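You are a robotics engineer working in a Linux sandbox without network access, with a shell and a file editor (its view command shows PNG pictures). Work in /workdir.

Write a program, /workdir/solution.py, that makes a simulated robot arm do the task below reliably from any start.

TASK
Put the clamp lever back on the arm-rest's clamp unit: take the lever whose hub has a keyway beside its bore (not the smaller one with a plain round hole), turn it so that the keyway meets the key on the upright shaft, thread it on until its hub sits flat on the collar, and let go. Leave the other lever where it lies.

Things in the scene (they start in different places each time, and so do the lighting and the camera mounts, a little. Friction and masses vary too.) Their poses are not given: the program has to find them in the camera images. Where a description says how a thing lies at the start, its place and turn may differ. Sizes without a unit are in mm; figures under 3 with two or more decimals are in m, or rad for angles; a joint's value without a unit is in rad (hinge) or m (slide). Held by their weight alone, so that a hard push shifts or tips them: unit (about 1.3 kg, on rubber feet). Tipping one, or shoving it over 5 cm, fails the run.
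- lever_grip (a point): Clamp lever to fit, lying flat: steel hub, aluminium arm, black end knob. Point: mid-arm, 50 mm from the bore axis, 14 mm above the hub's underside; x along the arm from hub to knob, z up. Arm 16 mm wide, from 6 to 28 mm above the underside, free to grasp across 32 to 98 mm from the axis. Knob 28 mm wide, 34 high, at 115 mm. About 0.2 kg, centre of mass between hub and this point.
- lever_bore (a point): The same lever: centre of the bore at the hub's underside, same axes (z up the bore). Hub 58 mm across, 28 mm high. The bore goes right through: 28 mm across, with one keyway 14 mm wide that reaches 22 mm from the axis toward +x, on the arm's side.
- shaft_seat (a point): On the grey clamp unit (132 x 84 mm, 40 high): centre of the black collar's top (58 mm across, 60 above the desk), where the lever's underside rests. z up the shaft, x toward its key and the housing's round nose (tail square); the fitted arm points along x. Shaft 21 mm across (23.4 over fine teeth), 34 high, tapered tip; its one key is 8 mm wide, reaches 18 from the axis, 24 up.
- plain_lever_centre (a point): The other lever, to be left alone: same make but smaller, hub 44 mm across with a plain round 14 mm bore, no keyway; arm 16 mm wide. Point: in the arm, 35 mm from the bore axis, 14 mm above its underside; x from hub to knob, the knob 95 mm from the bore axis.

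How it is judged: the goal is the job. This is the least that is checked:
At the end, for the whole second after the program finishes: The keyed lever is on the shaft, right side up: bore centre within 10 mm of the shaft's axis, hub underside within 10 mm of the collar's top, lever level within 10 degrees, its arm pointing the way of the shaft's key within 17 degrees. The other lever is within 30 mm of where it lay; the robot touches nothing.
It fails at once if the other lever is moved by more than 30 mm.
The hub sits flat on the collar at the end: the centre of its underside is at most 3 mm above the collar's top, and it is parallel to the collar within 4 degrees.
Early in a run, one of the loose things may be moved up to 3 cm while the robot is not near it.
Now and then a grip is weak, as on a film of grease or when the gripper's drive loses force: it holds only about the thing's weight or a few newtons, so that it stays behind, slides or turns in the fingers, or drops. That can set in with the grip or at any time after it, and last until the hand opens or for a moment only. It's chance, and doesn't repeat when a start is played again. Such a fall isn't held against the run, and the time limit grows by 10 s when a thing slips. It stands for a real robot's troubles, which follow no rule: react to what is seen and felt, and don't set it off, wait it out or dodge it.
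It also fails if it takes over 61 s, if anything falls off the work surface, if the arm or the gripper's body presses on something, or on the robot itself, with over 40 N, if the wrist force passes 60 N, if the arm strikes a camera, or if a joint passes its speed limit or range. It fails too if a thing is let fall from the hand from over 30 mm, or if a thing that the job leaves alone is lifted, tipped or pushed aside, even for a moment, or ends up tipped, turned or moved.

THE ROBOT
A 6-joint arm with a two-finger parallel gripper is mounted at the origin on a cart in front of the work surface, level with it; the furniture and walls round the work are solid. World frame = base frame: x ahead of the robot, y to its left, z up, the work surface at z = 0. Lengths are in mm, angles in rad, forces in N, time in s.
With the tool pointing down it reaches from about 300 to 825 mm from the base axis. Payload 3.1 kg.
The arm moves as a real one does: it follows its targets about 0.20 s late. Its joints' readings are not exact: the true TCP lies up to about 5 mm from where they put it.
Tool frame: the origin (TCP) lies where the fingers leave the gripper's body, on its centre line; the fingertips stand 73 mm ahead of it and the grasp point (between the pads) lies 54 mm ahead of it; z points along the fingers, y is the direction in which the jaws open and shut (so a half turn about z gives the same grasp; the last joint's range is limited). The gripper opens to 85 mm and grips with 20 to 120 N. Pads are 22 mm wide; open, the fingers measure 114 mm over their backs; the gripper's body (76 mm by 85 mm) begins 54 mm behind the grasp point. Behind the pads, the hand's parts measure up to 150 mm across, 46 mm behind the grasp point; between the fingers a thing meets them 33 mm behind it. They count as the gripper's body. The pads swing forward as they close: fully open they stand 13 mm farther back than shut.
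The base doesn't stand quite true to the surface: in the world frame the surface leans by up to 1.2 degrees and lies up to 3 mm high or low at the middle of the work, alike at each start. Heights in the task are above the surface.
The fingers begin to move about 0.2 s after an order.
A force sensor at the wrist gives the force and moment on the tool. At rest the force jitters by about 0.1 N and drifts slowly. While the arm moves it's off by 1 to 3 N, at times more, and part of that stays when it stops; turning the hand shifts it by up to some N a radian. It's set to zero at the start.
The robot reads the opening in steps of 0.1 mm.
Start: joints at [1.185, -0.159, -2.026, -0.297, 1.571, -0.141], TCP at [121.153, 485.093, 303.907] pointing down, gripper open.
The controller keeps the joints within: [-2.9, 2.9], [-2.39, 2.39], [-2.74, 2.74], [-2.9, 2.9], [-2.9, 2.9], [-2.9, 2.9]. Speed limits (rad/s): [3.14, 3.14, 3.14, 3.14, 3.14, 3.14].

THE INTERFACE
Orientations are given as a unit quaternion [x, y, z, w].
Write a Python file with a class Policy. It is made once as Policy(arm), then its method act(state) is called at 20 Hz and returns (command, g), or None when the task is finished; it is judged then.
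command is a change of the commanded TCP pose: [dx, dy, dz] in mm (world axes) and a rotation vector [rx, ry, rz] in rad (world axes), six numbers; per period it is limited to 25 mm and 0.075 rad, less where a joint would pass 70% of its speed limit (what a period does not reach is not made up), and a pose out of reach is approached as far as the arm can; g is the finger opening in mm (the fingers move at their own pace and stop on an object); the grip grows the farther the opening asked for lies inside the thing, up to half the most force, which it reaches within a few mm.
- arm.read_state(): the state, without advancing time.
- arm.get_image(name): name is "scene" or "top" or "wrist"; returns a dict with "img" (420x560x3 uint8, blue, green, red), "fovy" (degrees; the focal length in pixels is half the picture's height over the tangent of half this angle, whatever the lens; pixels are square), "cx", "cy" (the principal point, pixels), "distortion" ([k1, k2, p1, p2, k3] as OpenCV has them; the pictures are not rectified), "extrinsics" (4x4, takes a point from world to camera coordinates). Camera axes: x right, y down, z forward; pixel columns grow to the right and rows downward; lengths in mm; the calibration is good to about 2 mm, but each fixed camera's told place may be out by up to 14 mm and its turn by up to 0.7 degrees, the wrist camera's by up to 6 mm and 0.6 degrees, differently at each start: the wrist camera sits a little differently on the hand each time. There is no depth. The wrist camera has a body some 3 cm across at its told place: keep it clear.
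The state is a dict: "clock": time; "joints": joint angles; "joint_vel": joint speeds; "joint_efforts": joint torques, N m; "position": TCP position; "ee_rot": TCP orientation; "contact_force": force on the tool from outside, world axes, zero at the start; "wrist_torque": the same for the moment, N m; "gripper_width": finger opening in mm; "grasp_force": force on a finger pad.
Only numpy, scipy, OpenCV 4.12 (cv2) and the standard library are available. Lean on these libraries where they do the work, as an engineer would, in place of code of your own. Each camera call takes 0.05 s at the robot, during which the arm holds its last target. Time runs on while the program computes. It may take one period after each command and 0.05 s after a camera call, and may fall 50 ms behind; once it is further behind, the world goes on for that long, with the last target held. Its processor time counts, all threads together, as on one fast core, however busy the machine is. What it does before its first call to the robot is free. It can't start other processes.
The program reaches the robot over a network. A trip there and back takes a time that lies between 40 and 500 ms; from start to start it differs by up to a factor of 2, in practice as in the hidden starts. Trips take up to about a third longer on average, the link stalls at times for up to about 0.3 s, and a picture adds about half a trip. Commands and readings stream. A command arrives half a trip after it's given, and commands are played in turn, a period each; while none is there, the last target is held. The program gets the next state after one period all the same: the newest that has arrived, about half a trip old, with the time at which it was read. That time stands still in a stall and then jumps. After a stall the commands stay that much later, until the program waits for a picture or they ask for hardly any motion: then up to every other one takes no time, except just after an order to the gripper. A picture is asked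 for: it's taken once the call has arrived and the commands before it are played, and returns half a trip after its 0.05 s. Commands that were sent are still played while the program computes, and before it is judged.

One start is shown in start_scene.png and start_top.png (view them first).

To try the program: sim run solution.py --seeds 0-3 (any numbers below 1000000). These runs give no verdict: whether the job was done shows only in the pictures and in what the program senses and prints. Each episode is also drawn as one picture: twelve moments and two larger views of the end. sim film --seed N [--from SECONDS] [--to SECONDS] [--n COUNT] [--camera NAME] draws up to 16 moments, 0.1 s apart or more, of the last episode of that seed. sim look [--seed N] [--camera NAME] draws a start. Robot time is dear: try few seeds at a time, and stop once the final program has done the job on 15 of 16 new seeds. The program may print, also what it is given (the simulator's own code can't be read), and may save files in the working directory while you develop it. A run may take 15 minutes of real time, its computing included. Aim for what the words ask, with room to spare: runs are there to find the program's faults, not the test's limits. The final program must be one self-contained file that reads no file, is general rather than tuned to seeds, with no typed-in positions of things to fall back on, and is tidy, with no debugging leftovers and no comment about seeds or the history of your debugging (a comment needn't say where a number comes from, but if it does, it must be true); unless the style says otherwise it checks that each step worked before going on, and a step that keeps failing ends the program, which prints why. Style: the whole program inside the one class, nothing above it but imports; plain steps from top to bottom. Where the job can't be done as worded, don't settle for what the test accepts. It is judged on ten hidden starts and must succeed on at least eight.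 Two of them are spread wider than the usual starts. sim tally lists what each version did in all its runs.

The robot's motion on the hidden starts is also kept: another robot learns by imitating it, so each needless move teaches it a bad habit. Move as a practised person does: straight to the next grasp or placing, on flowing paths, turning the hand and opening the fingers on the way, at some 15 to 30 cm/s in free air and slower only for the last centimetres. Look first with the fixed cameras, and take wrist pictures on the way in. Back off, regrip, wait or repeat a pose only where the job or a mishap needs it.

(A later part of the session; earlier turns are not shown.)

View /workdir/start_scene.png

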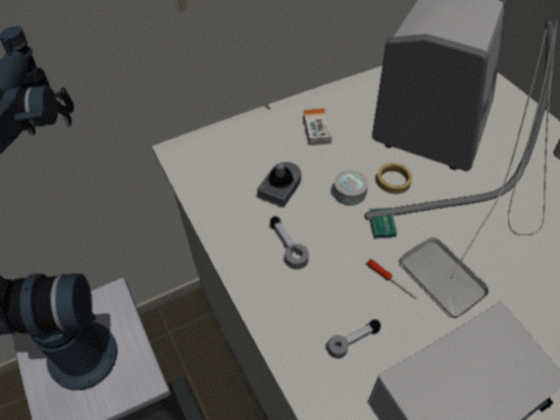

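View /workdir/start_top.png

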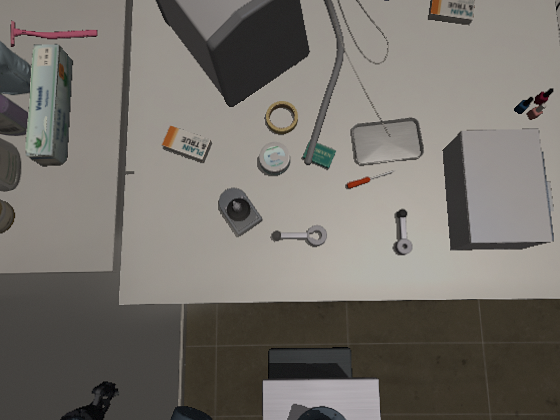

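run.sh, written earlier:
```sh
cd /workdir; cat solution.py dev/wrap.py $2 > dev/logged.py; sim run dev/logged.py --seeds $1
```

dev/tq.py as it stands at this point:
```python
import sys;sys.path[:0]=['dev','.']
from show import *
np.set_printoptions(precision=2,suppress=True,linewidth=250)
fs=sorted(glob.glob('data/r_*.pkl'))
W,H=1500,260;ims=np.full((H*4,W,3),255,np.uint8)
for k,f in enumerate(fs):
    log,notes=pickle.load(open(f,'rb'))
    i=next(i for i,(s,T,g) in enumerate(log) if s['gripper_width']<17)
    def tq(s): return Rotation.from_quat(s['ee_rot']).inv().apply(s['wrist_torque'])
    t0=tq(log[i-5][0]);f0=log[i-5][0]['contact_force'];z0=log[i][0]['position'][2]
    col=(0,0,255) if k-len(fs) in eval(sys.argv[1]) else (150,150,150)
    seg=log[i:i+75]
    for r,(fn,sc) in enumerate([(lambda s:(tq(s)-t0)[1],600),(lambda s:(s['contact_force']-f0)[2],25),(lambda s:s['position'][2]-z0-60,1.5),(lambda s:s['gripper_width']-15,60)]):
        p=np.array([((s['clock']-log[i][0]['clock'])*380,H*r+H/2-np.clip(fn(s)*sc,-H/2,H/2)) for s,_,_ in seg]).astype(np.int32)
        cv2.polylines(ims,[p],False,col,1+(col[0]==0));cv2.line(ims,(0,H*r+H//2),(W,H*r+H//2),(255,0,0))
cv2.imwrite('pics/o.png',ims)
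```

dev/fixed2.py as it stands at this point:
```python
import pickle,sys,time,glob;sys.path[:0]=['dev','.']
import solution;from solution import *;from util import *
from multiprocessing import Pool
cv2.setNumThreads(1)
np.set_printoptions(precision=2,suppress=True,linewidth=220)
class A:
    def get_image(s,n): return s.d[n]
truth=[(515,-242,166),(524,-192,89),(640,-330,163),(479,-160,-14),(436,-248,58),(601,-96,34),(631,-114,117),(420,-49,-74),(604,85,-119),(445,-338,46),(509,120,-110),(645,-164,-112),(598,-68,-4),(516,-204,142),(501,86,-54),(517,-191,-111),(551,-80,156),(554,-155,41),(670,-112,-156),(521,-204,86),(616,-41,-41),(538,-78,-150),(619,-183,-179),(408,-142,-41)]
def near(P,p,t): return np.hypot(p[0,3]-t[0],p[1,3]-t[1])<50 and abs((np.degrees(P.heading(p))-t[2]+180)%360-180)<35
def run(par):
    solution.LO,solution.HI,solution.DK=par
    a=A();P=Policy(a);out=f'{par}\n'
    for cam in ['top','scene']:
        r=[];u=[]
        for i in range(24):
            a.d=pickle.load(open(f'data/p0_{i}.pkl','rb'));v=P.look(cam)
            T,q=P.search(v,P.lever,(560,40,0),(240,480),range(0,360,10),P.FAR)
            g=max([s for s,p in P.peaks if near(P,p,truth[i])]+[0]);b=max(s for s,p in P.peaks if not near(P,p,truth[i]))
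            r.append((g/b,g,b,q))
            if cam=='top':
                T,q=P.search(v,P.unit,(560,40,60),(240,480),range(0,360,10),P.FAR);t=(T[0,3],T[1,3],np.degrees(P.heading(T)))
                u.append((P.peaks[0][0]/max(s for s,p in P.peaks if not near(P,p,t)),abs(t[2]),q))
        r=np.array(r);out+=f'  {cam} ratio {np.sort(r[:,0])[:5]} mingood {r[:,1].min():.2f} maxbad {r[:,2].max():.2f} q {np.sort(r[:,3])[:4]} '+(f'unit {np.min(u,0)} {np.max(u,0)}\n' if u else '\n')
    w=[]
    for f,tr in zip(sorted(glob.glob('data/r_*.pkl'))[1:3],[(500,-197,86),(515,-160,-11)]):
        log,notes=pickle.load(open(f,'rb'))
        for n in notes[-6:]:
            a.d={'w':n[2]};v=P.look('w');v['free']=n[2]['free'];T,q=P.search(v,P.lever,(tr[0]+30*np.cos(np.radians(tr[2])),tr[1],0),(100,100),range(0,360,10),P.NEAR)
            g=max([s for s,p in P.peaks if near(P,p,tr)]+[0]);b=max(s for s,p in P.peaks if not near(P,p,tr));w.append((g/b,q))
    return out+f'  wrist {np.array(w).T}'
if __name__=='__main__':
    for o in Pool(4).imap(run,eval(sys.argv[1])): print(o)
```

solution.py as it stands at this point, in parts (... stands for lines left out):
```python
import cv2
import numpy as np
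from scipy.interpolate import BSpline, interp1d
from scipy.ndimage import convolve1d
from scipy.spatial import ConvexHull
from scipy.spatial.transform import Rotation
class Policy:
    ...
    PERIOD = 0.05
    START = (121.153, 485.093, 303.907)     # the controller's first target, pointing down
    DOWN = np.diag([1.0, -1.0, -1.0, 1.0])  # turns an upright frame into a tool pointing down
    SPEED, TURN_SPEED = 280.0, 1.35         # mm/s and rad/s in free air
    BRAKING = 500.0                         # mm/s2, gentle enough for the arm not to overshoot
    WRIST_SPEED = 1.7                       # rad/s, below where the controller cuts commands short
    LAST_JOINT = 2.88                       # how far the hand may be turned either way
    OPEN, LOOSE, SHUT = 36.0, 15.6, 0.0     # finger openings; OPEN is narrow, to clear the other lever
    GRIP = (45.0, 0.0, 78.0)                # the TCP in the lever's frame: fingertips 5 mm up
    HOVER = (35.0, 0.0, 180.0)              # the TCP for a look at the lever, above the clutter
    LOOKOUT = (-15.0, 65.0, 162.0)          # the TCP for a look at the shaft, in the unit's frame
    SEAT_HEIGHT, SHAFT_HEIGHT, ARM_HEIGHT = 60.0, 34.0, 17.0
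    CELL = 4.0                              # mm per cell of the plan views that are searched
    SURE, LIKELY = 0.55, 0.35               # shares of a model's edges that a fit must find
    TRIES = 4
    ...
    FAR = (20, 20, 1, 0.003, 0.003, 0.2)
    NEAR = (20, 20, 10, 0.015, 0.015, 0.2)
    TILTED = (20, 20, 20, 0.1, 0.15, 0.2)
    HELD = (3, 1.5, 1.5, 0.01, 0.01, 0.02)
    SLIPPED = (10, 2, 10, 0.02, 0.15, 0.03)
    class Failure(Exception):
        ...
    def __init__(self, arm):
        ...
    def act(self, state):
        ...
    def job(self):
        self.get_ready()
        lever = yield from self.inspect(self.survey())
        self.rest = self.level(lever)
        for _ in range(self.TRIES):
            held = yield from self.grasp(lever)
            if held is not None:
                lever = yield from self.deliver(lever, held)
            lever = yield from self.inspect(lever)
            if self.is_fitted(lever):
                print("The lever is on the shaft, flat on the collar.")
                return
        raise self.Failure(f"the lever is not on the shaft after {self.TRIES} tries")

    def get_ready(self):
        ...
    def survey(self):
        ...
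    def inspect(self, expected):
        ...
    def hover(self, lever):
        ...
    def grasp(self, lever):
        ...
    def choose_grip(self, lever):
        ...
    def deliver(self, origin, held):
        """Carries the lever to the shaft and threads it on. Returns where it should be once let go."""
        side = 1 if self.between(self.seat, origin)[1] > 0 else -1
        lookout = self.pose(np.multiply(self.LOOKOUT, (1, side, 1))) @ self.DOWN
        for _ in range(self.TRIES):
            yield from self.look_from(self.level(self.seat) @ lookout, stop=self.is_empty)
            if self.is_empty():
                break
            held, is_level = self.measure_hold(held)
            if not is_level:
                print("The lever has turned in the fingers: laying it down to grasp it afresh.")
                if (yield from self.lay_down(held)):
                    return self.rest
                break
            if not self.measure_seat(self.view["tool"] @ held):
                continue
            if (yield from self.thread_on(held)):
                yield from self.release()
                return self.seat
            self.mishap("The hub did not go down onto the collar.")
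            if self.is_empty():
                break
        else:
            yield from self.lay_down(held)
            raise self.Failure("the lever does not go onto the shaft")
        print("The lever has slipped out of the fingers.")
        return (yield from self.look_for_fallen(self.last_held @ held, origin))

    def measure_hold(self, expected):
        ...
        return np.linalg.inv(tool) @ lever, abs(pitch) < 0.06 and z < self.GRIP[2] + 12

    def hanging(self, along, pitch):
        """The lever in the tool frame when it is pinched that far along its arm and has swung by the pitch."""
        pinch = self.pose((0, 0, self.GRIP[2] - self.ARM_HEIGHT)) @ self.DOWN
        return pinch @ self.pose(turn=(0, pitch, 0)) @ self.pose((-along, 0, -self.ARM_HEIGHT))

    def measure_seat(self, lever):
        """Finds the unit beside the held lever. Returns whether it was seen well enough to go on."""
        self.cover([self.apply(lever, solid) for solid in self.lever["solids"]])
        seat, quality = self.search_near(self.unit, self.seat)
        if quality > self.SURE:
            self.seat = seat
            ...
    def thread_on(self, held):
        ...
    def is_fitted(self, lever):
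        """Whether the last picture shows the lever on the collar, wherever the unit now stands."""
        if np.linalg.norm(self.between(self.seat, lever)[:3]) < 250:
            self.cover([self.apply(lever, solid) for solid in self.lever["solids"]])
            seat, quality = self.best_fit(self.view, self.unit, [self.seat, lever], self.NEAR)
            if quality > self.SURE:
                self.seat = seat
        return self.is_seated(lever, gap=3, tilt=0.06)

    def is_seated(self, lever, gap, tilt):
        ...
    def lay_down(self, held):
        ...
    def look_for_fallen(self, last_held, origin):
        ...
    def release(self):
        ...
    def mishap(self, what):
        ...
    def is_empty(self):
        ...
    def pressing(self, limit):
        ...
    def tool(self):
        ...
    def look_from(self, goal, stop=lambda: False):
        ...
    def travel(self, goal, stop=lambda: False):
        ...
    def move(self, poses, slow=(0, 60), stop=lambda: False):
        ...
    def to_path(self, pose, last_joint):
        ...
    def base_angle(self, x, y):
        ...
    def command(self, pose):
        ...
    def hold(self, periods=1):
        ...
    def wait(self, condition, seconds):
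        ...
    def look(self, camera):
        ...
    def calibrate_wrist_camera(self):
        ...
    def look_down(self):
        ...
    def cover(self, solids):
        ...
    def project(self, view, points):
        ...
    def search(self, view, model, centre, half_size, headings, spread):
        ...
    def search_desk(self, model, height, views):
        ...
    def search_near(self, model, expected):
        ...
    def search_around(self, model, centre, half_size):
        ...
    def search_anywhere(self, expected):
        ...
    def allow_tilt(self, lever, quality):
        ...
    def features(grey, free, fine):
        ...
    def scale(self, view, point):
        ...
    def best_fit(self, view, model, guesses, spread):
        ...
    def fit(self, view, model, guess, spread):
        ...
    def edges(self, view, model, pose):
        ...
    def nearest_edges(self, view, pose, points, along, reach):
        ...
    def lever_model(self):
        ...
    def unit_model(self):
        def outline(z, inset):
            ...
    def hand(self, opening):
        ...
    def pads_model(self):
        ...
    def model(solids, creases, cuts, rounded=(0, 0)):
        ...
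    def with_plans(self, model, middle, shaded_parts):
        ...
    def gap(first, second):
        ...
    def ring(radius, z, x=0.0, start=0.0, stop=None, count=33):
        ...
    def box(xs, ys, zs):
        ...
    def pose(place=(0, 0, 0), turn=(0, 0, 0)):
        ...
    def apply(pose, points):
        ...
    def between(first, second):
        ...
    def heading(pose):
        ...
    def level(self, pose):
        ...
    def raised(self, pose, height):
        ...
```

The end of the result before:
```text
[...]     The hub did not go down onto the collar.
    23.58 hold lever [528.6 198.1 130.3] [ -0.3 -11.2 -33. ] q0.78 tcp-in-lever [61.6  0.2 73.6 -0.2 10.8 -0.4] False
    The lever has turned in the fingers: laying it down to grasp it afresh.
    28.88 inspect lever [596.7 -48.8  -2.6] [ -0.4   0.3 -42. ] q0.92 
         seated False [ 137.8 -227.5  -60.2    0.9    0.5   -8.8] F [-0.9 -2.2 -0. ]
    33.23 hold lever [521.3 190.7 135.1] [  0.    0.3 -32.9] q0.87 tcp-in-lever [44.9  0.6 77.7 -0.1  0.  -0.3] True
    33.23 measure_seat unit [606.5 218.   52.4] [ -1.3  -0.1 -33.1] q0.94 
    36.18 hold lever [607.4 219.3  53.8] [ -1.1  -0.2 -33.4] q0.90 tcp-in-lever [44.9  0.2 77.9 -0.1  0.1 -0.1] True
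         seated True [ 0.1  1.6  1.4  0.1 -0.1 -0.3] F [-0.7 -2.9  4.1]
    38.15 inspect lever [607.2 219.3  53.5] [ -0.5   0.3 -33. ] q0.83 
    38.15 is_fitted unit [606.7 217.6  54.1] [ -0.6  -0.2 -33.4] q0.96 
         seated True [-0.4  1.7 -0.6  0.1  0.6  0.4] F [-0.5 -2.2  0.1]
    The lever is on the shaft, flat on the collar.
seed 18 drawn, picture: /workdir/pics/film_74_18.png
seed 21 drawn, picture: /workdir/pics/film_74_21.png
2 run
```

```bash
cd /workdir && sim run solution.py --seeds 100-107
```

```text
seed 100: ran (15.95 s, 0.65 s of it while the program computed)
  peaks (forces smoothed over 0.04 s; joint_speed as a share of its limit): {'wrist_N': 3.64, 'joint_speed': 0.36}
  printed:
    The lever is on the shaft, flat on the collar.
seed 101: ran (16.07 s, 0.65 s of it while the program computed)
  peaks (forces smoothed over 0.04 s; joint_speed as a share of its limit): {'wrist_N': 4.19, 'joint_speed': 0.22}
  printed:
    The lever is on the shaft, flat on the collar.
seed 102: ran (30.15 s, 1.34 s of it while the program computed)
  peaks (forces smoothed over 0.04 s; joint_speed as a share of its limit): {'wrist_N': 14.49, 'joint_speed': 0.52}
  printed:
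    The lever has slipped out of the fingers.
    The lever is on the shaft, flat on the collar.
seed 103: ran (18.22 s, 0.63 s of it while the program computed)
  peaks (forces smoothed over 0.04 s; joint_speed as a share of its limit): {'wrist_N': 5.5, 'joint_speed': 0.41}
  printed:
    The lever is on the shaft, flat on the collar.
seed 104: ran (14.88 s, 0.62 s of it while the program computed)
  peaks (forces smoothed over 0.04 s; joint_speed as a share of its limit): {'wrist_N': 6.04, 'joint_speed': 0.39}
  printed:
    The lever is on the shaft, flat on the collar.
seed 105: ran (16.52 s, 0.63 s of it while the program computed)
  peaks (forces smoothed over 0.04 s; joint_speed as a share of its limit): {'wrist_N': 3.4, 'joint_speed': 0.44}
  printed:
    The lever is on the shaft, flat on the collar.
seed 106: ran (18.08 s, 0.87 s of it while the program computed)
  peaks (forces smoothed over 0.04 s; joint_speed as a share of its limit): {'wrist_N': 3.82, 'joint_speed': 0.43}
  printed:
    The lever is on the shaft, flat on the collar.
seed 107: ran (15.88 s, 0.62 s of it while the program computed)
  peaks (forces smoothed over 0.04 s; joint_speed as a share of its limit): {'wrist_N': 3.18, 'joint_speed': 0.24}
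  printed:
    The lever is on the shaft, flat on the collar.
seed 100 drawn, picture: /workdir/pics/film_82_100.png
seed 101 drawn, picture: /workdir/pics/film_82_101.png
seed 102 drawn, picture: /workdir/pics/film_82_102.png
seed 103 drawn, picture: /workdir/pics/film_82_103.png
seed 104 drawn, picture: /workdir/pics/film_82_104.png
seed 105 drawn, picture: /workdir/pics/film_82_105.png
seed 106 drawn, picture: /workdir/pics/film_82_106.png
seed 107 drawn, picture: /workdir/pics/film_82_107.png
8 run
```

View /workdir/pics/film_82_102.png

```bash
cd /workdir && sim tally | tail -3
```

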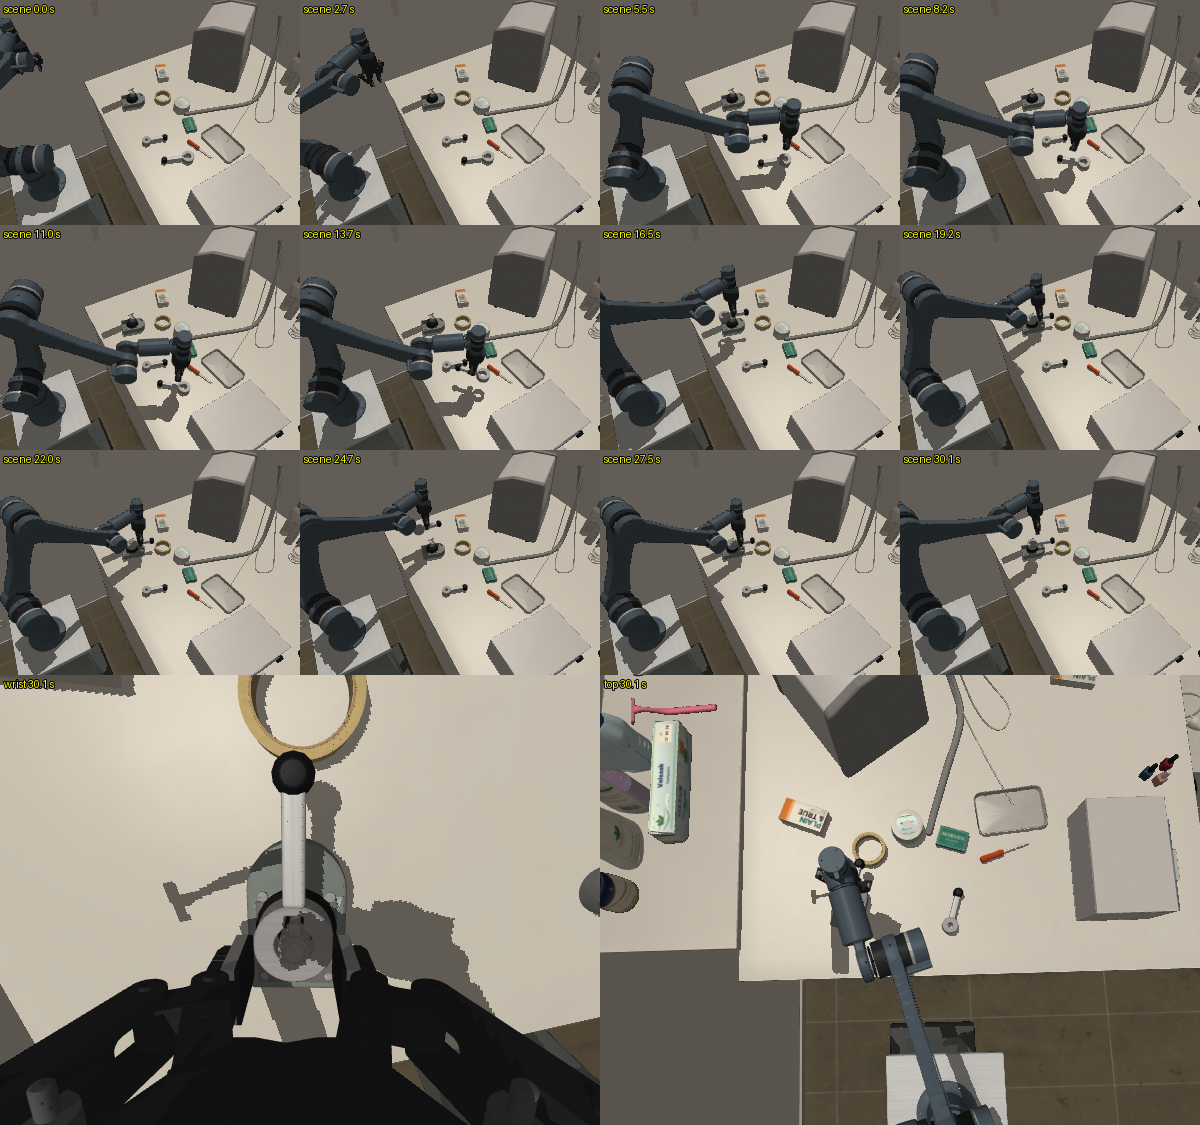

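```text
version 17, dev/logged.py: 3 runs, on seeds 5,11,15; peak wrist force 13 N, highest fall 0 mm, largest shift of a thing to be left alone 0 mm
version 18, dev/logged.py: 2 runs, on seeds 18,21; peak wrist force 28 N, highest fall 24 mm, largest shift of a thing to be left alone 0 mm
version 19, solution.py as it stands: 8 runs, on seeds 100-107; peak wrist force 14 N, highest fall 0 mm, largest shift of a thing to be left alone 0 mm
```

```bash
cd /workdir && sim film --seed 102 --from 17.5 --to 25 --n 16 --camera wrist
```

```text
picture: /workdir/pics/part_3_102.png
```

View /workdir/pics/part_3_102.png

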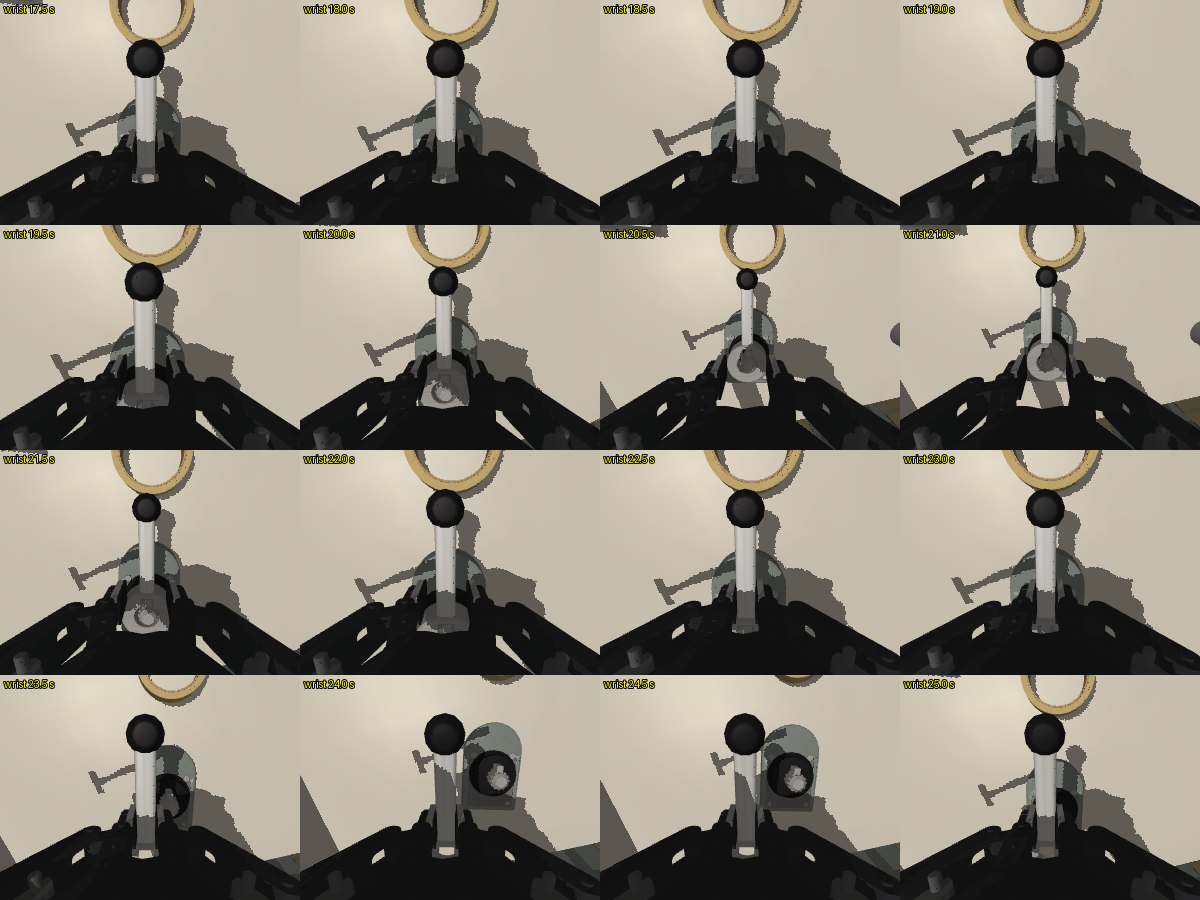

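```bash
cd /workdir && bash dev/run.sh 102; cat > dev/fin.py <<'E'
import glob,pickle,sys,numpy as np
sys.path.insert(0,'/workdir')
from solution import Policy
np.set_printoptions(precision=1,suppress=True,linewidth=200)
P=Policy(None)
for f in sorted(glob.glob('data/r_*.pkl')):
    try: log,notes=pickle.load(open(f,'rb'))
    except Exception as e: continue
    names=[n[0] for n in notes]
    if names[-2:]!=['inspect','is_fitted']: continue
    L,ql=notes[-2][3][0][1:];S,qs=notes[-1][3][0][1:]
    S0=[n for n in notes if n[0]=='measure_seat'][-1][3][0][1]
    print(f[-22:],P.between(S,L)*[1,1,1,57,57,57],round(ql,2),round(qs,2),P.between(S0,L)*[1,1,1,57,57,57])
E
python3 dev/fin.py
```

```text
seed 102: ran (20.87 s, 0.88 s of it while the program computed)
  peaks (forces smoothed over 0.04 s; joint_speed as a share of its limit): {'wrist_N': 5.92, 'joint_speed': 0.52}
  printed:
    r_1799216042.92_3565.pkl pads [ 2.3 -0.5  6.6] 0.94
    0.00 search_desk unit [567.4 257.7  60. ] [ -0.    0.  -15.4] q0.56 
    0.00 search_desk lever [ 645.2 -198.3    0.1] [ -0.   0. 160.] q0.79 
    5.13 inspect lever [ 604.  -209.4    0.3] [  0.5   0.1 159.5] q0.84 
    The lever has slipped out of the fingers.
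    9.37 inspect lever [ 593.  -220.7   -0.5] [  0.5   0.1 142. ] q0.37 
    9.37 allow_tilt lever [ 592.7 -220.8   -0. ] [  1.4   0.5 139.5] q0.90 
         seated False [ 151.4 -454.6  -60.1   -0.3    2.1  154.1] F [ 0.1 -0.6  0.1]
    14.74 hold lever [487.2 204.4 141.2] [  0.1   0.3 -11.9] q0.90 tcp-in-lever [45.   0.4 78.2 -0.1  0.  -0.3] True
    14.74 measure_seat unit [550.3 247.8  52.3] [ -1.3   0.1 -16.3] q0.87 
    17.54 hold lever [550.9 249.   53.7] [ -1.2   0.  -16.3] q0.88 tcp-in-lever [45.  -0.  78.4 -0.   0.  -0.2] True
         seated True [ 0.3  1.3  1.4  0.1 -0.1 -0. ] F [ 0.1 -0.5  3.7]
    19.39 inspect lever [550.9 249.1  52.7] [ -0.5   0.4 -16. ] q0.86 
    19.39 is_fitted unit [549.4 247.9  49.9] [ -1.3   0.3 -14.9] q0.69 
         seated True [ 1.1  1.5  2.8  0.8  0.1 -1.1] F [0.4 0.2 0.3]
    The lever is on the shaft, flat on the collar.
seed 102 drawn, picture: /workdir/pics/film_83_102.png
1 run
Traceback (most recent call last):
  File "/workdir/dev/fin.py", line 12, in <module>
    S0=[n for n in notes if n[0]=='measure_seat'][-1][3][0][1]
       ~~~~~~~~~~~~~~~~~~~~~~~~~~~~~~~~~~~~~~~~~~^^^^
IndexError: list index out of range
```

```bash
cd /workdir && sed -i "s/if names\[-2:\]!=/if 'measure_seat' not in names or names[-2:]!=/" dev/fin.py; python3 dev/fin.py; python3 - <<'E'
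import pickle,numpy as np,glob
np.set_printoptions(precision=2,suppress=True,linewidth=200)
log,notes=pickle.load(open(sorted(glob.glob('data/r_*.pkl'))[-1],'rb'))
for st,t,o in log:
    if 5<st['clock']<12.5: print(f"{st['clock']:.2f}",st['position'],t[:3,3],o,round(st['gripper_width'],1),round(st['grasp_force'],1),st['contact_force'],round(st['joints'][5],2))
E
sim film --seed 102 --from 5.5 --to 9.3 --n 16 --camera wrist
```

```text
1799215747.78_3074.pkl [ 1.4  2.7 -1.9  0.4  0.3  0.3] 0.92 0.92 [ 1.4  2.6 -1.7  0.4 -0.1  0.4]
1799215747.87_3073.pkl [-1.6  1.5 -1.2  1.   0.8 -0.5] 0.87 0.92 [-1.4  1.2  0.9  0.9  0.4 -0.4]
1799215792.84_3129.pkl [ 2.6  2.2 -0.4  0.3  0.4  0.6] 0.9 0.98 [ 2.1  2.   0.4  1.3  0.2 -0.2]
1799215792.87_3127.pkl [-1.4  2.7 -0.3  0.2  0.2 -0.9] 0.84 0.94 [-1.2  2.1  1.3  0.7  0.1 -0.6]
1799215792.88_3128.pkl [-0.4  1.9 -0.8  0.2  0.3  0.5] 0.8 0.97 [-0.3  2.2  0.9  1.2  0.3  0. ]
1799215906.36_3313.pkl [0.1 1.  0.6 0.2 0.2 0.2] 0.76 0.9 [ 0.   0.9  1.3  0.6  0.1 -0.1]
1799215906.38_3314.pkl [-0.4  1.7 -0.6  0.1  0.6  0.4] 0.83 0.96 [-0.1  1.4  1.1  0.7  0.4  0.2]
1799216042.92_3565.pkl [ 1.1  1.5  2.8  0.8  0.1 -1.1] 0.86 0.69 [0.2 1.5 0.4 0.9 0.3 0.3]
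5.23 [ 611.35 -185.91  180.2 ] [ 611.61 -186.4   179.49] 36.0 36.0 0.0 [ 0.33 -0.42  0.08] -2.88
5.28 [ 611.62 -185.99  180.13] [ 610.13 -186.58  178.18] 36.0 36.0 0.0 [ 0.05 -0.22  0.02] -2.88
5.33 [ 611.83 -186.03  180.11] [ 607.23 -186.93  175.58] 36.0 36.0 0.0 [ 0.17 -0.33  0.04] -2.88
5.38 [ 611.95 -186.07  180.06] [ 602.59 -187.49  171.34] 36.0 36.0 0.0 [ 0.06 -0.31  0.04] -2.88
5.43 [ 612.05 -186.09  180.05] [ 596.25 -188.25  165.4 ] 36.0 36.0 0.0 [ 0.02 -0.31  0.11] -2.88
5.48 [ 612.11 -186.14  180.04] [ 588.71 -189.17  157.98] 36.0 36.0 0.0 [ 0.08 -0.3   0.04] -2.88
5.53 [ 612.14 -186.17  180.04] [ 580.79 -190.13  149.49] 36.0 36.0 0.0 [ 0.14 -0.28  0.04] -2.88
5.58 [ 612.2  -186.28  180.12] [ 573.57 -191.03  140.39] 36.0 36.0 0.0 [-0.1  -0.36 -0.07] -2.88
5.63 [ 612.42 -186.64  180.53] [ 567.97 -191.74  131.12] 36.0 36.0 0.0 [-0.05 -0.66 -0.03] -2.88
5.68 [ 612.65 -187.35  181.22] [ 564.41 -192.22  122.09] 36.0 36.0 0.0 [ 1.09 -0.41  1.24] -2.88
5.73 [ 611.22 -187.85  179.65] [ 562.65 -192.5   113.63] 36.0 36.0 0.0 [1.4  0.05 2.41] -2.88
5.78 [ 607.28 -187.9   174.22] [ 562.04 -192.64  106.05] 36.0 36.0 0.0 [ 0.82 -0.41  0.59] -2.88
5.83 [ 602.22 -188.14  167.77] [ 561.93 -192.71   99.56] 36.0 36.0 0.0 [ 0.54 -0.    0.45] -2.88
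5.88 [ 596.61 -188.72  161.51] [ 561.93 -192.76   94.22] 36.0 36.0 0.0 [ 0.54 -0.13  0.65] -2.88
5.93 [ 590.6  -189.46  154.84] [ 561.92 -192.8    89.87] 36.0 36.0 0.0 [ 0.89 -0.81  0.58] -2.88
5.98 [ 584.23 -190.34  148.01] [ 561.92 -192.83   86.28] 36.0 36.0 0.0 [ 0.56 -0.73 -0.16] -2.88
6.03 [ 579.16 -191.32  142.32] [ 561.92 -192.86   83.32] 36.0 36.0 0.0 [ 0.46 -0.38  1.12] -2.88
6.08 [ 574.9  -192.11  135.23] [ 561.92 -192.88   81.02] 36.0 36.0 0.0 [-0.21 -0.54  0.48] -2.88
6.13 [ 571.19 -192.52  126.87] [ 561.91 -192.9    79.45] 36.0 36.0 0.0 [-0.64 -0.85 -0.53] -2.88
6.18 [ 568.63 -192.78  119.03] [ 561.91 -192.91   78.59] 36.0 36.0 0.0 [-0.75 -0.53  0.17] -2.88
6.23 [ 566.97 -193.    111.96] [ 561.91 -192.91   78.26] 36.0 36.0 0.0 [-1.04 -0.64 -0.03] -2.88
6.28 [ 565.87 -193.13  105.62] [ 561.91 -192.91   78.2 ] 36.0 36.0 0.0 [-0.91 -0.26 -0.55] -2.88
6.33 [ 565.16 -193.22  100.11] [ 561.91 -192.91   78.2 ] 26 36.0 0.0 [-0.11 -0.17 -0.98] -2.88
6.38 [ 564.6  -193.32   95.33] [ 561.91 -192.91   78.2 ] 24 36.0 0.0 [-0.1  -0.15 -0.33] -2.88
6.43 [ 564.01 -193.29   91.03] [ 561.91 -192.91   78.2 ] 22 36.0 0.0 [-0.01 -1.07 -0.53] -2.88
6.48 [ 563.48 -193.2    87.37] [ 561.91 -192.91   78.2 ] 20 36.0 0.0 [ 0.1  -0.77 -0.33] -2.88
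6.53 [ 563.09 -193.13   84.54] [ 561.91 -192.91   78.2 ] 18 36.0 0.0 [ 0.25 -0.79 -0.01] -2.88
6.58 [ 562.82 -193.07   82.51] [ 561.91 -192.91   78.2 ] 16 36.0 0.0 [ 0.12 -0.6  -0.08] -2.88
6.63 [ 562.63 -193.04   81.1 ] [ 561.91 -192.91   78.2 ] 14 36.0 0.0 [ 0.28 -0.37 -0.15] -2.88
6.68 [ 562.51 -193.01   80.21] [ 561.91 -192.91   78.2 ] 0.0 36.0 0.0 [ 0.14 -0.31  0.12] -2.88
6.73 [ 562.41 -192.99   79.62] [ 561.91 -192.91   78.2 ] 0.0 36.0 0.0 [ 0.3  -0.54  0.33] -2.88
6.78 [ 562.34 -192.99   79.25] [ 561.91 -192.91   78.2 ] 0.0 33.5 0.0 [ 0.12 -0.27  0.21] -2.88
6.83 [ 562.27 -192.96   78.98] [ 561.91 -192.91   78.2 ] 0.0 26.4 0.0 [ 0.09 -0.39  0.17] -2.88
6.88 [ 562.47 -192.79   79.06] [ 561.91 -192.91   78.2 ] 0.0 22.8 9.3 [ 1.36 -1.48  0.11] -2.88
6.93 [ 562.76 -191.86   78.83] [ 561.91 -192.91   78.2 ] 0.0 20.5 0.3 [0.12 0.82 0.64] -2.88
6.98 [ 562.84 -192.01   78.94] [ 561.91 -192.91   78.2 ] 0.0 18.7 9.2 [ 1.47  0.27 -0.16] -2.88
7.03 [ 562.47 -192.35   78.66] [ 561.91 -192.91   78.2 ] 0.0 16.5 6.3 [-2.18  0.48  5.82] -2.88
7.08 [ 562.5  -192.58   78.89] [ 561.91 -192.91   78.34] 0.0 15.1 42.9 [-0.54  0.49  5.25] -2.88
7.13 [ 562.53 -192.56   78.96] [ 561.91 -192.9    79.07] 0.0 14.8 59.1 [0.13 0.13 1.94] -2.88
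7.18 [ 562.53 -192.57   78.95] [ 561.92 -192.88   81.05] 0.0 14.8 59.3 [0.02 0.84 3.49] -2.88
7.23 [ 562.53 -192.56   78.94] [ 561.92 -192.85   84.95] 0.0 14.8 59.2 [0.86 0.64 2.54] -2.88
7.28 [ 562.32 -192.88   78.92] [ 561.92 -192.8    91.24] 0.0 14.7 59.1 [ 0.04 -0.66  4.1 ] -2.87
7.33 [ 562.3  -192.94   78.83] [ 561.93 -192.73  100.  ] 0.0 15.5 28.4 [ 0.47 -0.58  0.35] -2.87
7.38 [ 562.19 -192.87   78.47] [ 561.94 -192.66  110.9 ] 0.0 15.7 11.1 [ 0.82 -0.02  1.2 ] -2.87
7.43 [ 561.94 -192.72   78.11] [ 561.95 -192.59  123.35] 0.0 15.9 8.8 [0.96 0.01 0.78] -2.87
7.48 [ 561.85 -192.66   78.01] [ 561.95 -192.53  136.77] 0.0 15.9 8.4 [ 0.82 -0.33  0.43] -2.87
7.53 [ 561.84 -192.66   78.01] [ 561.95 -192.41  150.6 ] 0.0 15.9 8.3 [ 0.9 -0.3  0.5] -2.87
7.58 [ 561.59 -192.59   77.95] [ 561.9  -191.73  164.18] 0.0 15.9 8.3 [ 1.73 -0.81 -0.14] -2.87
7.63 [ 560.68 -192.45   78.85] [ 561.76 -189.65  176.59] 0.0 15.9 7.9 [ 0.64 -0.21 -2.34] -2.87
7.68 [ 560.45 -192.21   82.9 ] [ 561.47 -185.46  186.89] 0.0 15.9 7.0 [ 0.46  0.02 -2.23] -2.87
7.73 [ 560.3  -192.12   89.38] [ 561.03 -179.    194.53] 0.0 15.9 5.6 [ 0.69  0.41 -2.08] -2.87
7.78 [ 559.79 -191.66   96.97] [ 560.47 -170.74  199.62] 0.0 15.9 3.8 [ 0.42 -0.38 -1.7 ] -2.87
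7.83 [ 558.89 -191.19  105.57] [ 559.84 -161.5   202.87] 0.0 10.7 0.0 [ 0.19  0.05 -1.3 ] -2.87
7.88 [ 558.69 -191.15  116.13] [ 559.88 -161.62  202.79] 36.0 2.6 0.0 [ 0.42  0.35 -1.74] -2.87
8.32 [ 558.7  -166.29  194.89] [ 560.08 -162.25  202.39] 36.0 0.0 0.0 [ 0.25 -0.08  0.72] -2.65
8.38 [ 559.14 -162.7   196.57] [ 560.62 -163.92  201.33] 36.0 0.0 0.0 [0.53 0.06 0.59] -2.63
8.43 [ 559.47 -160.46  197.63] [ 561.61 -167.05  199.35] 36.0 0.0 0.0 [0.31 0.49 0.26] -2.62
8.47 [ 558.83 -161.27  198.35] [ 563.07 -171.62  196.46] 36.0 0.0 0.0 [ 0.08 -0.21 -0.15] -2.62
8.53 [ 558.46 -161.87  198.9 ] [ 564.82 -177.13  192.97] 36.0 0.0 0.0 [-0.43 -0.29 -0.16] -2.61
8.57 [ 558.12 -162.62  199.33] [ 566.63 -182.78  189.4 ] 36.0 0.0 0.0 [-0.25 -0.39 -0.2 ] -2.61
8.62 [ 557.83 -163.43  199.64] [ 568.24 -187.85  186.18] 36.0 0.0 0.0 [-0.02 -0.04  0.07] -2.61
8.68 [ 557.64 -164.36  199.79] [ 569.52 -191.86  183.64] 36.0 0.0 0.0 [-0.31  0.07 -0.31] -2.61
8.72 [ 557.76 -165.57  200.4 ] [ 570.4  -194.62  181.9 ] 36.0 2.5 0.0 [-0.22  0.   -0.09] -2.61
8.78 [ 558.32 -166.75  201.63] [ 570.91 -196.2   180.9 ] 36.0 9.6 0.0 [-1.87 -3.96  0.18] -2.62
8.82 [ 560.09 -166.25  202.09] [ 571.13 -196.91  180.45] 36.0 17.0 0.0 [0.34 0.3  0.86] -2.64
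8.88 [ 561.78 -166.48  200.32] [ 571.2  -197.11  180.32] 36.0 24.6 0.0 [-0.1   0.54  0.19] -2.66
8.93 [ 563.77 -167.52  197.8 ] [ 571.2  -197.14  180.31] 36.0 32.0 0.0 [-0.22  0.05  0.97] -2.69
8.97 [ 566.01 -169.69  195.1 ] [ 571.17 -197.11  180.16] 36.0 35.9 0.0 [1.5  3.86 0.77] -2.72
9.65 [ 571.01 -197.03  180.59] [ 570.99 -196.97  179.45] 36.0 36.0 0.0 [ 0.05 -0.3   0.25] -2.88
9.70 [ 571.06 -197.05  180.49] [ 570.51 -196.59  177.53] 36.0 36.0 0.0 [ 0.01 -0.22  0.11] -2.88
9.75 [ 571.09 -197.08  180.43] [ 569.57 -195.87  173.75] 36.0 36.0 0.0 [ 0.06 -0.19  0.15] -2.88
9.80 [ 571.11 -197.1   180.36] [ 568.12 -194.75  167.69] 36.0 36.0 0.0 [ 0.05 -0.12  0.1 ] -2.88
9.85 [ 571.14 -197.11  180.34] [ 566.23 -193.31  159.45] 36.0 36.0 0.0 [ 0.02 -0.24  0.23] -2.88
9.90 [ 571.15 -197.13  180.32] [ 564.18 -191.77  149.63] 36.0 36.0 0.0 [-0.01 -0.3   0.12] -2.88
9.95 [ 571.17 -197.14  180.29] [ 562.3  -190.41  139.1 ] 36.0 36.0 0.0 [-0.08 -0.2   0.01] -2.88
10.00 [ 571.28 -197.18  180.28] [ 560.88 -189.47  128.69] 36.0 36.0 0.0 [-0.01 -0.18  0.14] -2.88
10.05 [ 571.58 -197.33  180.31] [ 560.01 -188.99  119.04] 36.0 36.0 0.0 [-0.27  0.03 -0.01] -2.88
10.10 [ 572.21 -197.62  180.3 ] [ 559.59 -188.89  110.5 ] 36.0 36.0 0.0 [-0.11  0.02 -0.03] -2.88
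10.15 [ 572.64 -197.89  179.51] [ 559.42 -188.99  103.17] 36.0 36.0 0.0 [ 0.37 -0.57  1.45] -2.88
10.20 [ 571.57 -197.65  175.28] [ 559.36 -189.13   97.06] 36.0 36.0 0.0 [ 0.3  -0.23  1.54] -2.88
10.25 [ 569.56 -197.28  168.28] [ 559.31 -189.25   92.06] 36.0 36.0 0.0 [-0.03 -0.71  0.5 ] -2.88
10.30 [ 567.92 -196.41  160.54] [ 559.27 -189.35   87.97] 36.0 36.0 0.0 [ 0.08 -0.61  0.14] -2.88
10.35 [ 566.46 -195.37  151.97] [ 559.24 -189.43   84.58] 36.0 36.0 0.0 [-0.1  -0.62 -0.11] -2.88
10.40 [ 564.99 -194.46  142.66] [ 559.22 -189.5    81.82] 36.0 36.0 0.0 [ 0.34 -0.08 -1.  ] -2.88
10.45 [ 563.75 -193.68  133.31] [ 559.2  -189.55   79.75] 36.0 36.0 0.0 [ 0.22  0.42 -0.33] -2.88
10.50 [ 562.8  -193.17  124.44] [ 559.18 -189.59   78.43] 36.0 36.0 0.0 [ 0.41 -0.27  0.65] -2.88
10.55 [ 562.08 -192.86  116.31] [ 559.18 -189.6    77.77] 36.0 36.0 0.0 [-0.06 -0.42  0.33] -2.88
10.60 [ 561.57 -192.71  109.06] [ 559.18 -189.61   77.56] 36.0 36.0 0.0 [ 0.19 -0.42 -0.42] -2.88
10.65 [ 561.21 -192.66  102.78] [ 559.18 -189.61   77.53] 36.0 36.0 0.0 [-0.15 -0.75  0.1 ] -2.88
10.70 [ 560.96 -192.62   97.41] [ 559.18 -189.61   77.53] 26 36.0 0.0 [ 0.11 -1.15 -0.22] -2.88
10.75 [ 560.59 -192.57   92.75] [ 559.18 -189.61   77.53] 24 36.0 0.0 [ 0.76 -0.14  0.03] -2.87
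10.80 [ 560.21 -192.2    88.65] [ 559.18 -189.61   77.53] 22 36.0 0.0 [ 0.56 -0.75 -0.28] -2.87
10.85 [ 559.95 -191.62   85.34] [ 559.18 -189.61   77.53] 20 36.0 0.0 [ 0.26 -0.33 -0.04] -2.87
10.90 [ 559.76 -191.2    82.87] [ 559.18 -189.61   77.53] 18 36.0 0.0 [ 0.32 -0.52  0.22] -2.87
10.95 [ 559.65 -190.8    81.11] [ 559.18 -189.61   77.53] 16 36.0 0.0 [ 0.17 -0.49 -0.02] -2.87
11.00 [ 559.59 -190.49   79.96] [ 559.18 -189.61   77.53] 14 36.0 0.0 [ 0.14 -0.12  0.1 ] -2.87
11.05 [ 559.57 -190.24   79.23] [ 559.18 -189.61   77.53] 0.0 36.0 0.0 [ 0.17 -0.12  0.3 ] -2.87
11.10 [ 559.54 -190.05   78.76] [ 559.18 -189.61   77.53] 0.0 36.0 0.0 [ 0.12 -0.27  0.28] -2.87
11.15 [ 559.52 -189.9    78.45] [ 559.18 -189.61   77.53] 0.0 33.5 0.0 [ 0.23 -0.2   0.3 ] -2.87
11.20 [ 559.48 -189.8    78.23] [ 559.18 -189.61   77.53] 0.0 26.4 0.0 [ 0.25 -0.21  0.18] -2.87
11.25 [ 559.43 -189.72   78.06] [ 559.18 -189.61   77.53] 0.0 22.5 0.0 [ 0.14 -0.39  0.12] -2.87
11.30 [ 559.4  -189.68   77.94] [ 559.18 -189.61   77.53] 0.0 20.4 0.0 [ 0.16 -0.21  0.17] -2.87
11.35 [ 559.36 -189.64   77.86] [ 559.18 -189.61   77.53] 0.0 18.5 0.0 [ 0.31 -0.35  0.25] -2.87
11.40 [ 559.3  -189.66   77.78] [ 559.18 -189.61   77.53] 0.0 16.5 0.0 [ 0.1  -0.08  0.12] -2.87
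11.45 [ 559.44 -189.73   78.06] [ 559.18 -189.61   77.68] 0.0 15.1 43.3 [ 0.13 -0.27 -0.22] -2.87
11.50 [ 559.47 -189.72   78.08] [ 559.18 -189.59   78.41] 0.0 14.8 59.4 [ 0.31 -0.45 -0.05] -2.87
11.55 [ 559.47 -189.72   78.05] [ 559.2  -189.54   80.38] 0.0 14.8 59.9 [-0.53 -0.49  2.97] -2.87
11.60 [ 559.47 -189.72   78.05] [ 559.24 -189.45   84.28] 0.0 14.8 59.9 [-0.44 -0.34  2.02] -2.87
11.65 [ 559.46 -189.72   78.04] [ 559.29 -189.32   90.57] 0.0 14.8 59.9 [-0.37 -0.42  2.14] -2.87
11.70 [ 559.47 -189.72   78.05] [ 559.35 -189.14   99.33] 0.0 14.8 59.9 [-0.56 -0.45  2.22] -2.87
11.75 [ 559.46 -189.72   78.05] [ 559.43 -188.95  110.22] 0.0 14.8 59.9 [-0.37 -0.48  2.13] -2.87
11.80 [ 559.46 -189.72   78.04] [ 559.49 -188.76  122.68] 0.0 14.8 59.9 [-0.39 -0.39  2.16] -2.87
11.85 [ 559.47 -189.72   78.05] [ 559.55 -188.62  136.09] 0.0 14.8 59.9 [-0.42 -0.36  2.13] -2.87
11.90 [ 559.47 -189.72   78.05] [ 559.57 -188.45  149.93] 0.0 14.8 59.9 [-0.37 -0.49  2.23] -2.87
11.95 [ 559.31 -189.63   78.07] [ 559.53 -187.83  163.54] 0.0 14.8 59.8 [ 1.94 -0.98  0.12] -2.87
12.00 [ 558.38 -189.06   78.75] [ 559.37 -185.9   176.02] 0.0 14.8 59.2 [ 0.7  -0.28 -3.51] -2.87
12.05 [ 557.65 -188.47   81.77] [ 559.07 -181.92  186.42] 0.0 14.8 59.2 [-0.59  0.27 -4.11] -2.87
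12.10 [ 557.59 -188.26   88.1 ] [ 558.63 -175.67  194.18] 0.0 14.8 59.3 [-0.31 -0.73 -2.62] -2.87
12.15 [ 557.18 -187.71   95.82] [ 558.09 -167.59  199.37] 0.0 14.8 59.3 [ 0.89 -0.29 -1.98] -2.87
12.20 [ 556.19 -186.95  104.19] [ 557.5  -158.48  202.68] 0.0 14.8 59.3 [ 0.24 -0.66 -3.47] -2.87
12.25 [ 555.77 -186.5   114.25] [ 556.91 -149.07  204.98] 0.0 14.8 59.2 [-0.34 -0.21 -3.86] -2.87
12.30 [ 556.13 -186.38  126.41] [ 556.32 -139.63  206.81] 0.0 14.8 59.2 [-0.44 -0.47 -2.54] -2.87
12.35 [ 556.64 -186.01  139.31] [ 555.73 -130.15  208.36] 0.0 14.8 59.3 [ 0.45 -1.26 -1.94] -2.86
12.40 [ 556.93 -184.77  151.82] [ 555.14 -120.64  209.7 ] 0.0 14.8 59.3 [ 0.46 -1.02 -1.65] -2.85
12.45 [ 556.97 -182.21  163.24] [ 554.55 -111.1   210.89] 0.0 14.8 59.3 [ 0.59 -1.48 -1.69] -2.82
picture: /workdir/pics/part_4_102.png
```

```bash
cd /workdir && python3 - <<'E'
s=open('solution.py').read()
def r(a,b):
    global s
    assert s.count(a)==1,a
    s=s.replace(a,b)
r('''        """Whether the last picture shows the lever on the collar, wherever the unit now stands."""
        if np.linalg.norm(self.between(self.seat, lever)[:3]) < 250:
''','''        """Whether the last picture shows the lever on the collar, even if the unit has been nudged."""
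        if self.is_seated(lever):
            return True
        if np.linalg.norm(self.between(self.seat, lever)[:3]) < 250:
''')
r('''        return self.is_seated(lever, gap=3, tilt=0.06)

    def is_seated(self, lever, gap, tilt):''','''        return self.is_seated(lever)

    def is_seated(self, lever, gap=3, tilt=0.06):''')
r('''                return
        raise self.Failure(f"the lever is not''','''                return
            print("The lever is not on the collar yet.")
        raise self.Failure(f"the lever is not''')
open('solution.py','w').write(s)
E
python3 -c "import solution"; python3 - <<'E'
import glob,pickle,numpy as np
from scipy.spatial.transform import Rotation as R
seen=set()
for f in sorted(glob.glob('/workdir/data/r_*.pkl')):
    try: log,notes=pickle.load(open(f,'rb'))
    except Exception: continue
    L=[n[3][0][1] for n in notes if n[3][0][0]=='lever']; U=[n[3][0][1] for n in notes if n[3][0][0]=='unit']
    if len(L)<2 or not U: continue
    k=tuple((U[0][:2,3]/4).round())
    if k in seen: continue
    seen.add(k)
    g=L[1]@[45,0,0,1]
    print(g[:2].round(),round(np.degrees(np.arctan2(L[1][1,0],L[1][0,0]))),U[0][:2,3].round(),round(np.degrees(np.arctan2(U[0][1,0],U[0][0,0]))))
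E
python3 - <<'E'
import cv2,numpy as np
ims=[cv2.imread(f'/workdir/pics/film_82_{s}.png')[675:] for s in (100,101,103,104,105,106,107)]
ims=[cv2.resize(i,None,fx=.6,fy=.6,interpolation=cv2.INTER_AREA) for i in ims]; ims.append(ims[0]*0)
cv2.imwrite('/workdir/pics/o.png',np.vstack([np.hstack(ims[i:i+2]) for i in range(0,8,2)]))
E
```

View /workdir/pics/o.png

```text
[ 471. -267.] 166 [625. 344.] 35
[ 572. -301.] 163 [602. 130.] 7
[ 471. -216.] 58 [553. 222.] -34
[ 544. -189.] -10 [497. 345.] -18
[ 468. -303.] 45 [529. 367.] -21
[640. -69.] 37 [438. 121.] -8
[580. -58.] 116 [672. 249.] 22
[599.  56.] -122 [480. 220.] 26
[433. -98.] -76 [649. 144.] -29
[511.  57.] -111 [466. 316.] -38
[ 501. -177.] 144 [606. 373.] -26
[ 623. -222.] -111 [595. 383.] -19
[642. -86.] -7 [645. 231.] 30
[522. -71.] 155 [617. 164.] -11
[ 511. -196.] -116 [496. 265.] -12
[515.  23.] -57 [640. 257.] -37
[ 583. -137.] 40 [587. 137.] -34
[ 614. -149.] -156 [588. 277.] -35
[ 504. -152.] 86 [529. 196.] 1
[633. -80.] -42 [603. 231.] -33
[488. -85.] -149 [513. 221.] 11
[ 573. -173.] 180 [582. 238.] -31
[ 472. -192.] -41 [549. 195.] 1
[ 443. -246.] -36 [482. 187.] -11
[ 562. -194.] 160 [567. 258.] -15
```

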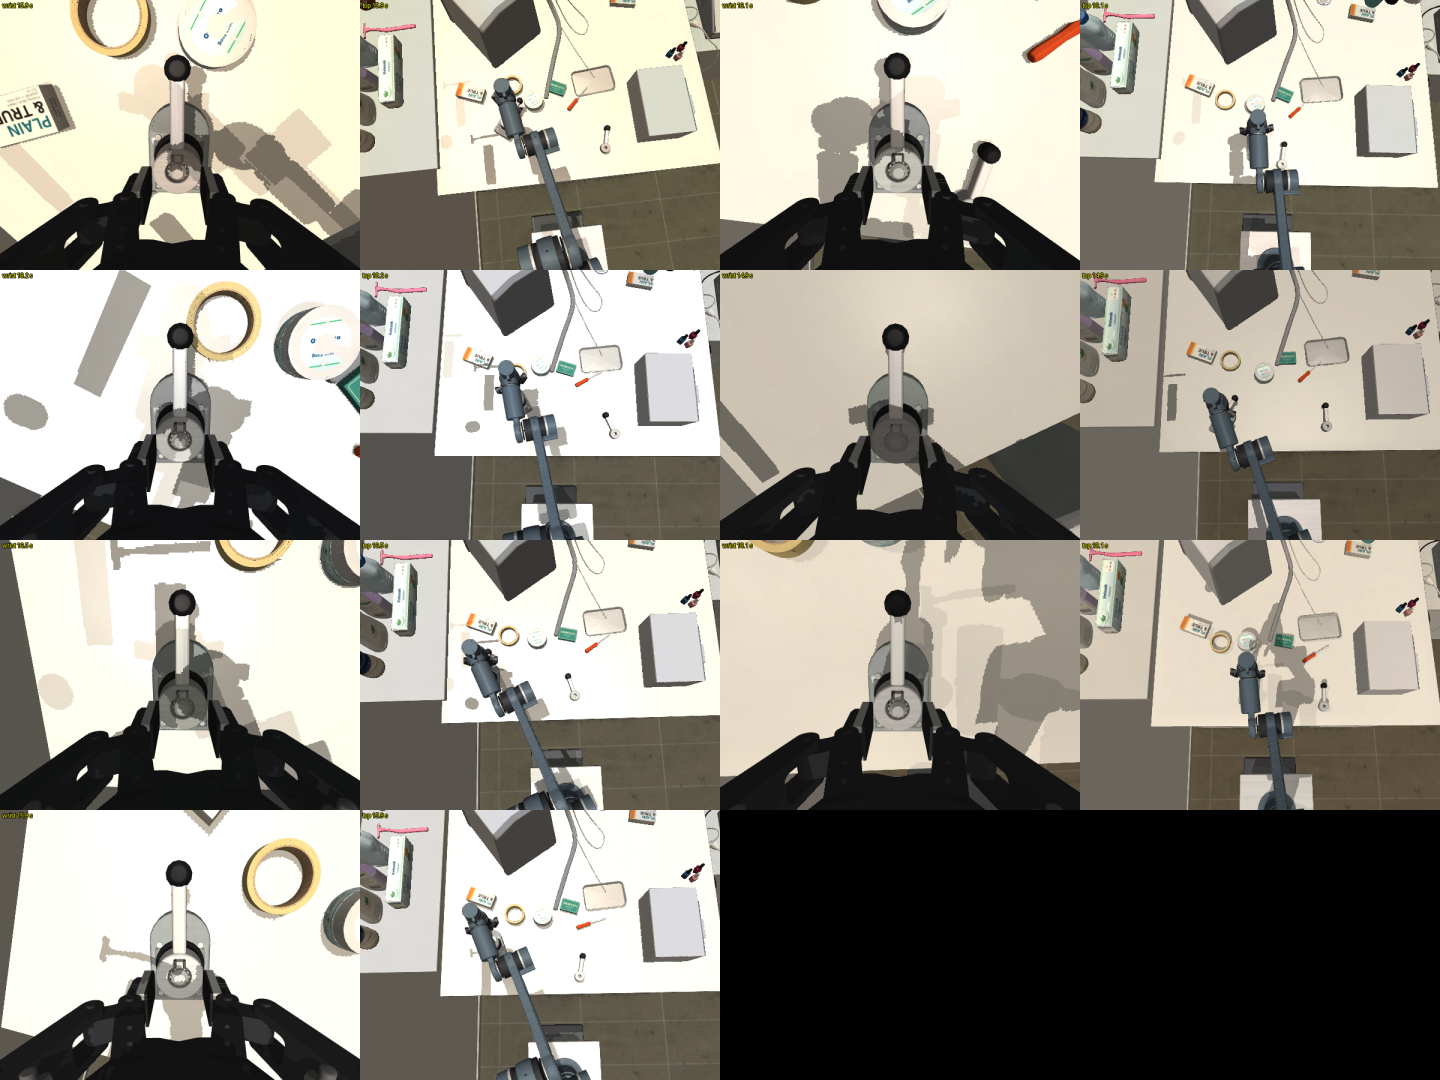

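```bash
cd /workdir && sim run solution.py --seeds 200-207 | grep -v "drawn"
```

```text
seed 200: ran (16.05 s, 0.62 s of it while the program computed)
  peaks (forces smoothed over 0.04 s; joint_speed as a share of its limit): {'wrist_N': 9.27, 'joint_speed': 0.28}
  printed:
    The lever is on the shaft, flat on the collar.
seed 201: ran (16.88 s, 0.6 s of it while the program computed)
  peaks (forces smoothed over 0.04 s; joint_speed as a share of its limit): {'wrist_N': 14.63, 'joint_speed': 0.46}
  printed:
    The lever is on the shaft, flat on the collar.
seed 202: ran (20.68 s, 0.61 s of it while the program computed)
  peaks (forces smoothed over 0.04 s; joint_speed as a share of its limit): {'wrist_N': 5.44, 'joint_speed': 0.31}
  printed:
    The hub did not go down onto the collar.
    The lever is on the shaft, flat on the collar.
seed 203: ran (16.72 s, 0.85 s of it while the program computed)
  peaks (forces smoothed over 0.04 s; joint_speed as a share of its limit): {'wrist_N': 4.05, 'joint_speed': 0.49}
  printed:
    The lever is on the shaft, flat on the collar.
seed 204: ran (15.32 s, 0.57 s of it while the program computed)
  peaks (forces smoothed over 0.04 s; joint_speed as a share of its limit): {'wrist_N': 4.15, 'joint_speed': 0.27}
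  printed:
    The lever is on the shaft, flat on the collar.
seed 205: ran (16.57 s, 0.57 s of it while the program computed)
  peaks (forces smoothed over 0.04 s; joint_speed as a share of its limit): {'wrist_N': 5.91, 'joint_speed': 0.25}
  printed:
    The lever is on the shaft, flat on the collar.
seed 206: ran (21.56 s, 0.82 s of it while the program computed)
  peaks (forces smoothed over 0.04 s; joint_speed as a share of its limit): {'wrist_N': 17.65, 'joint_speed': 0.38}
  printed:
    The hub did not go down onto the collar.
    The lever is on the shaft, flat on the collar.
seed 207: ran (17.33 s, 0.56 s of it while the program computed)
  peaks (forces smoothed over 0.04 s; joint_speed as a share of its limit): {'wrist_N': 6.14, 'joint_speed': 0.51}
  printed:
    The lever is on the shaft, flat on the collar.
8 run
```

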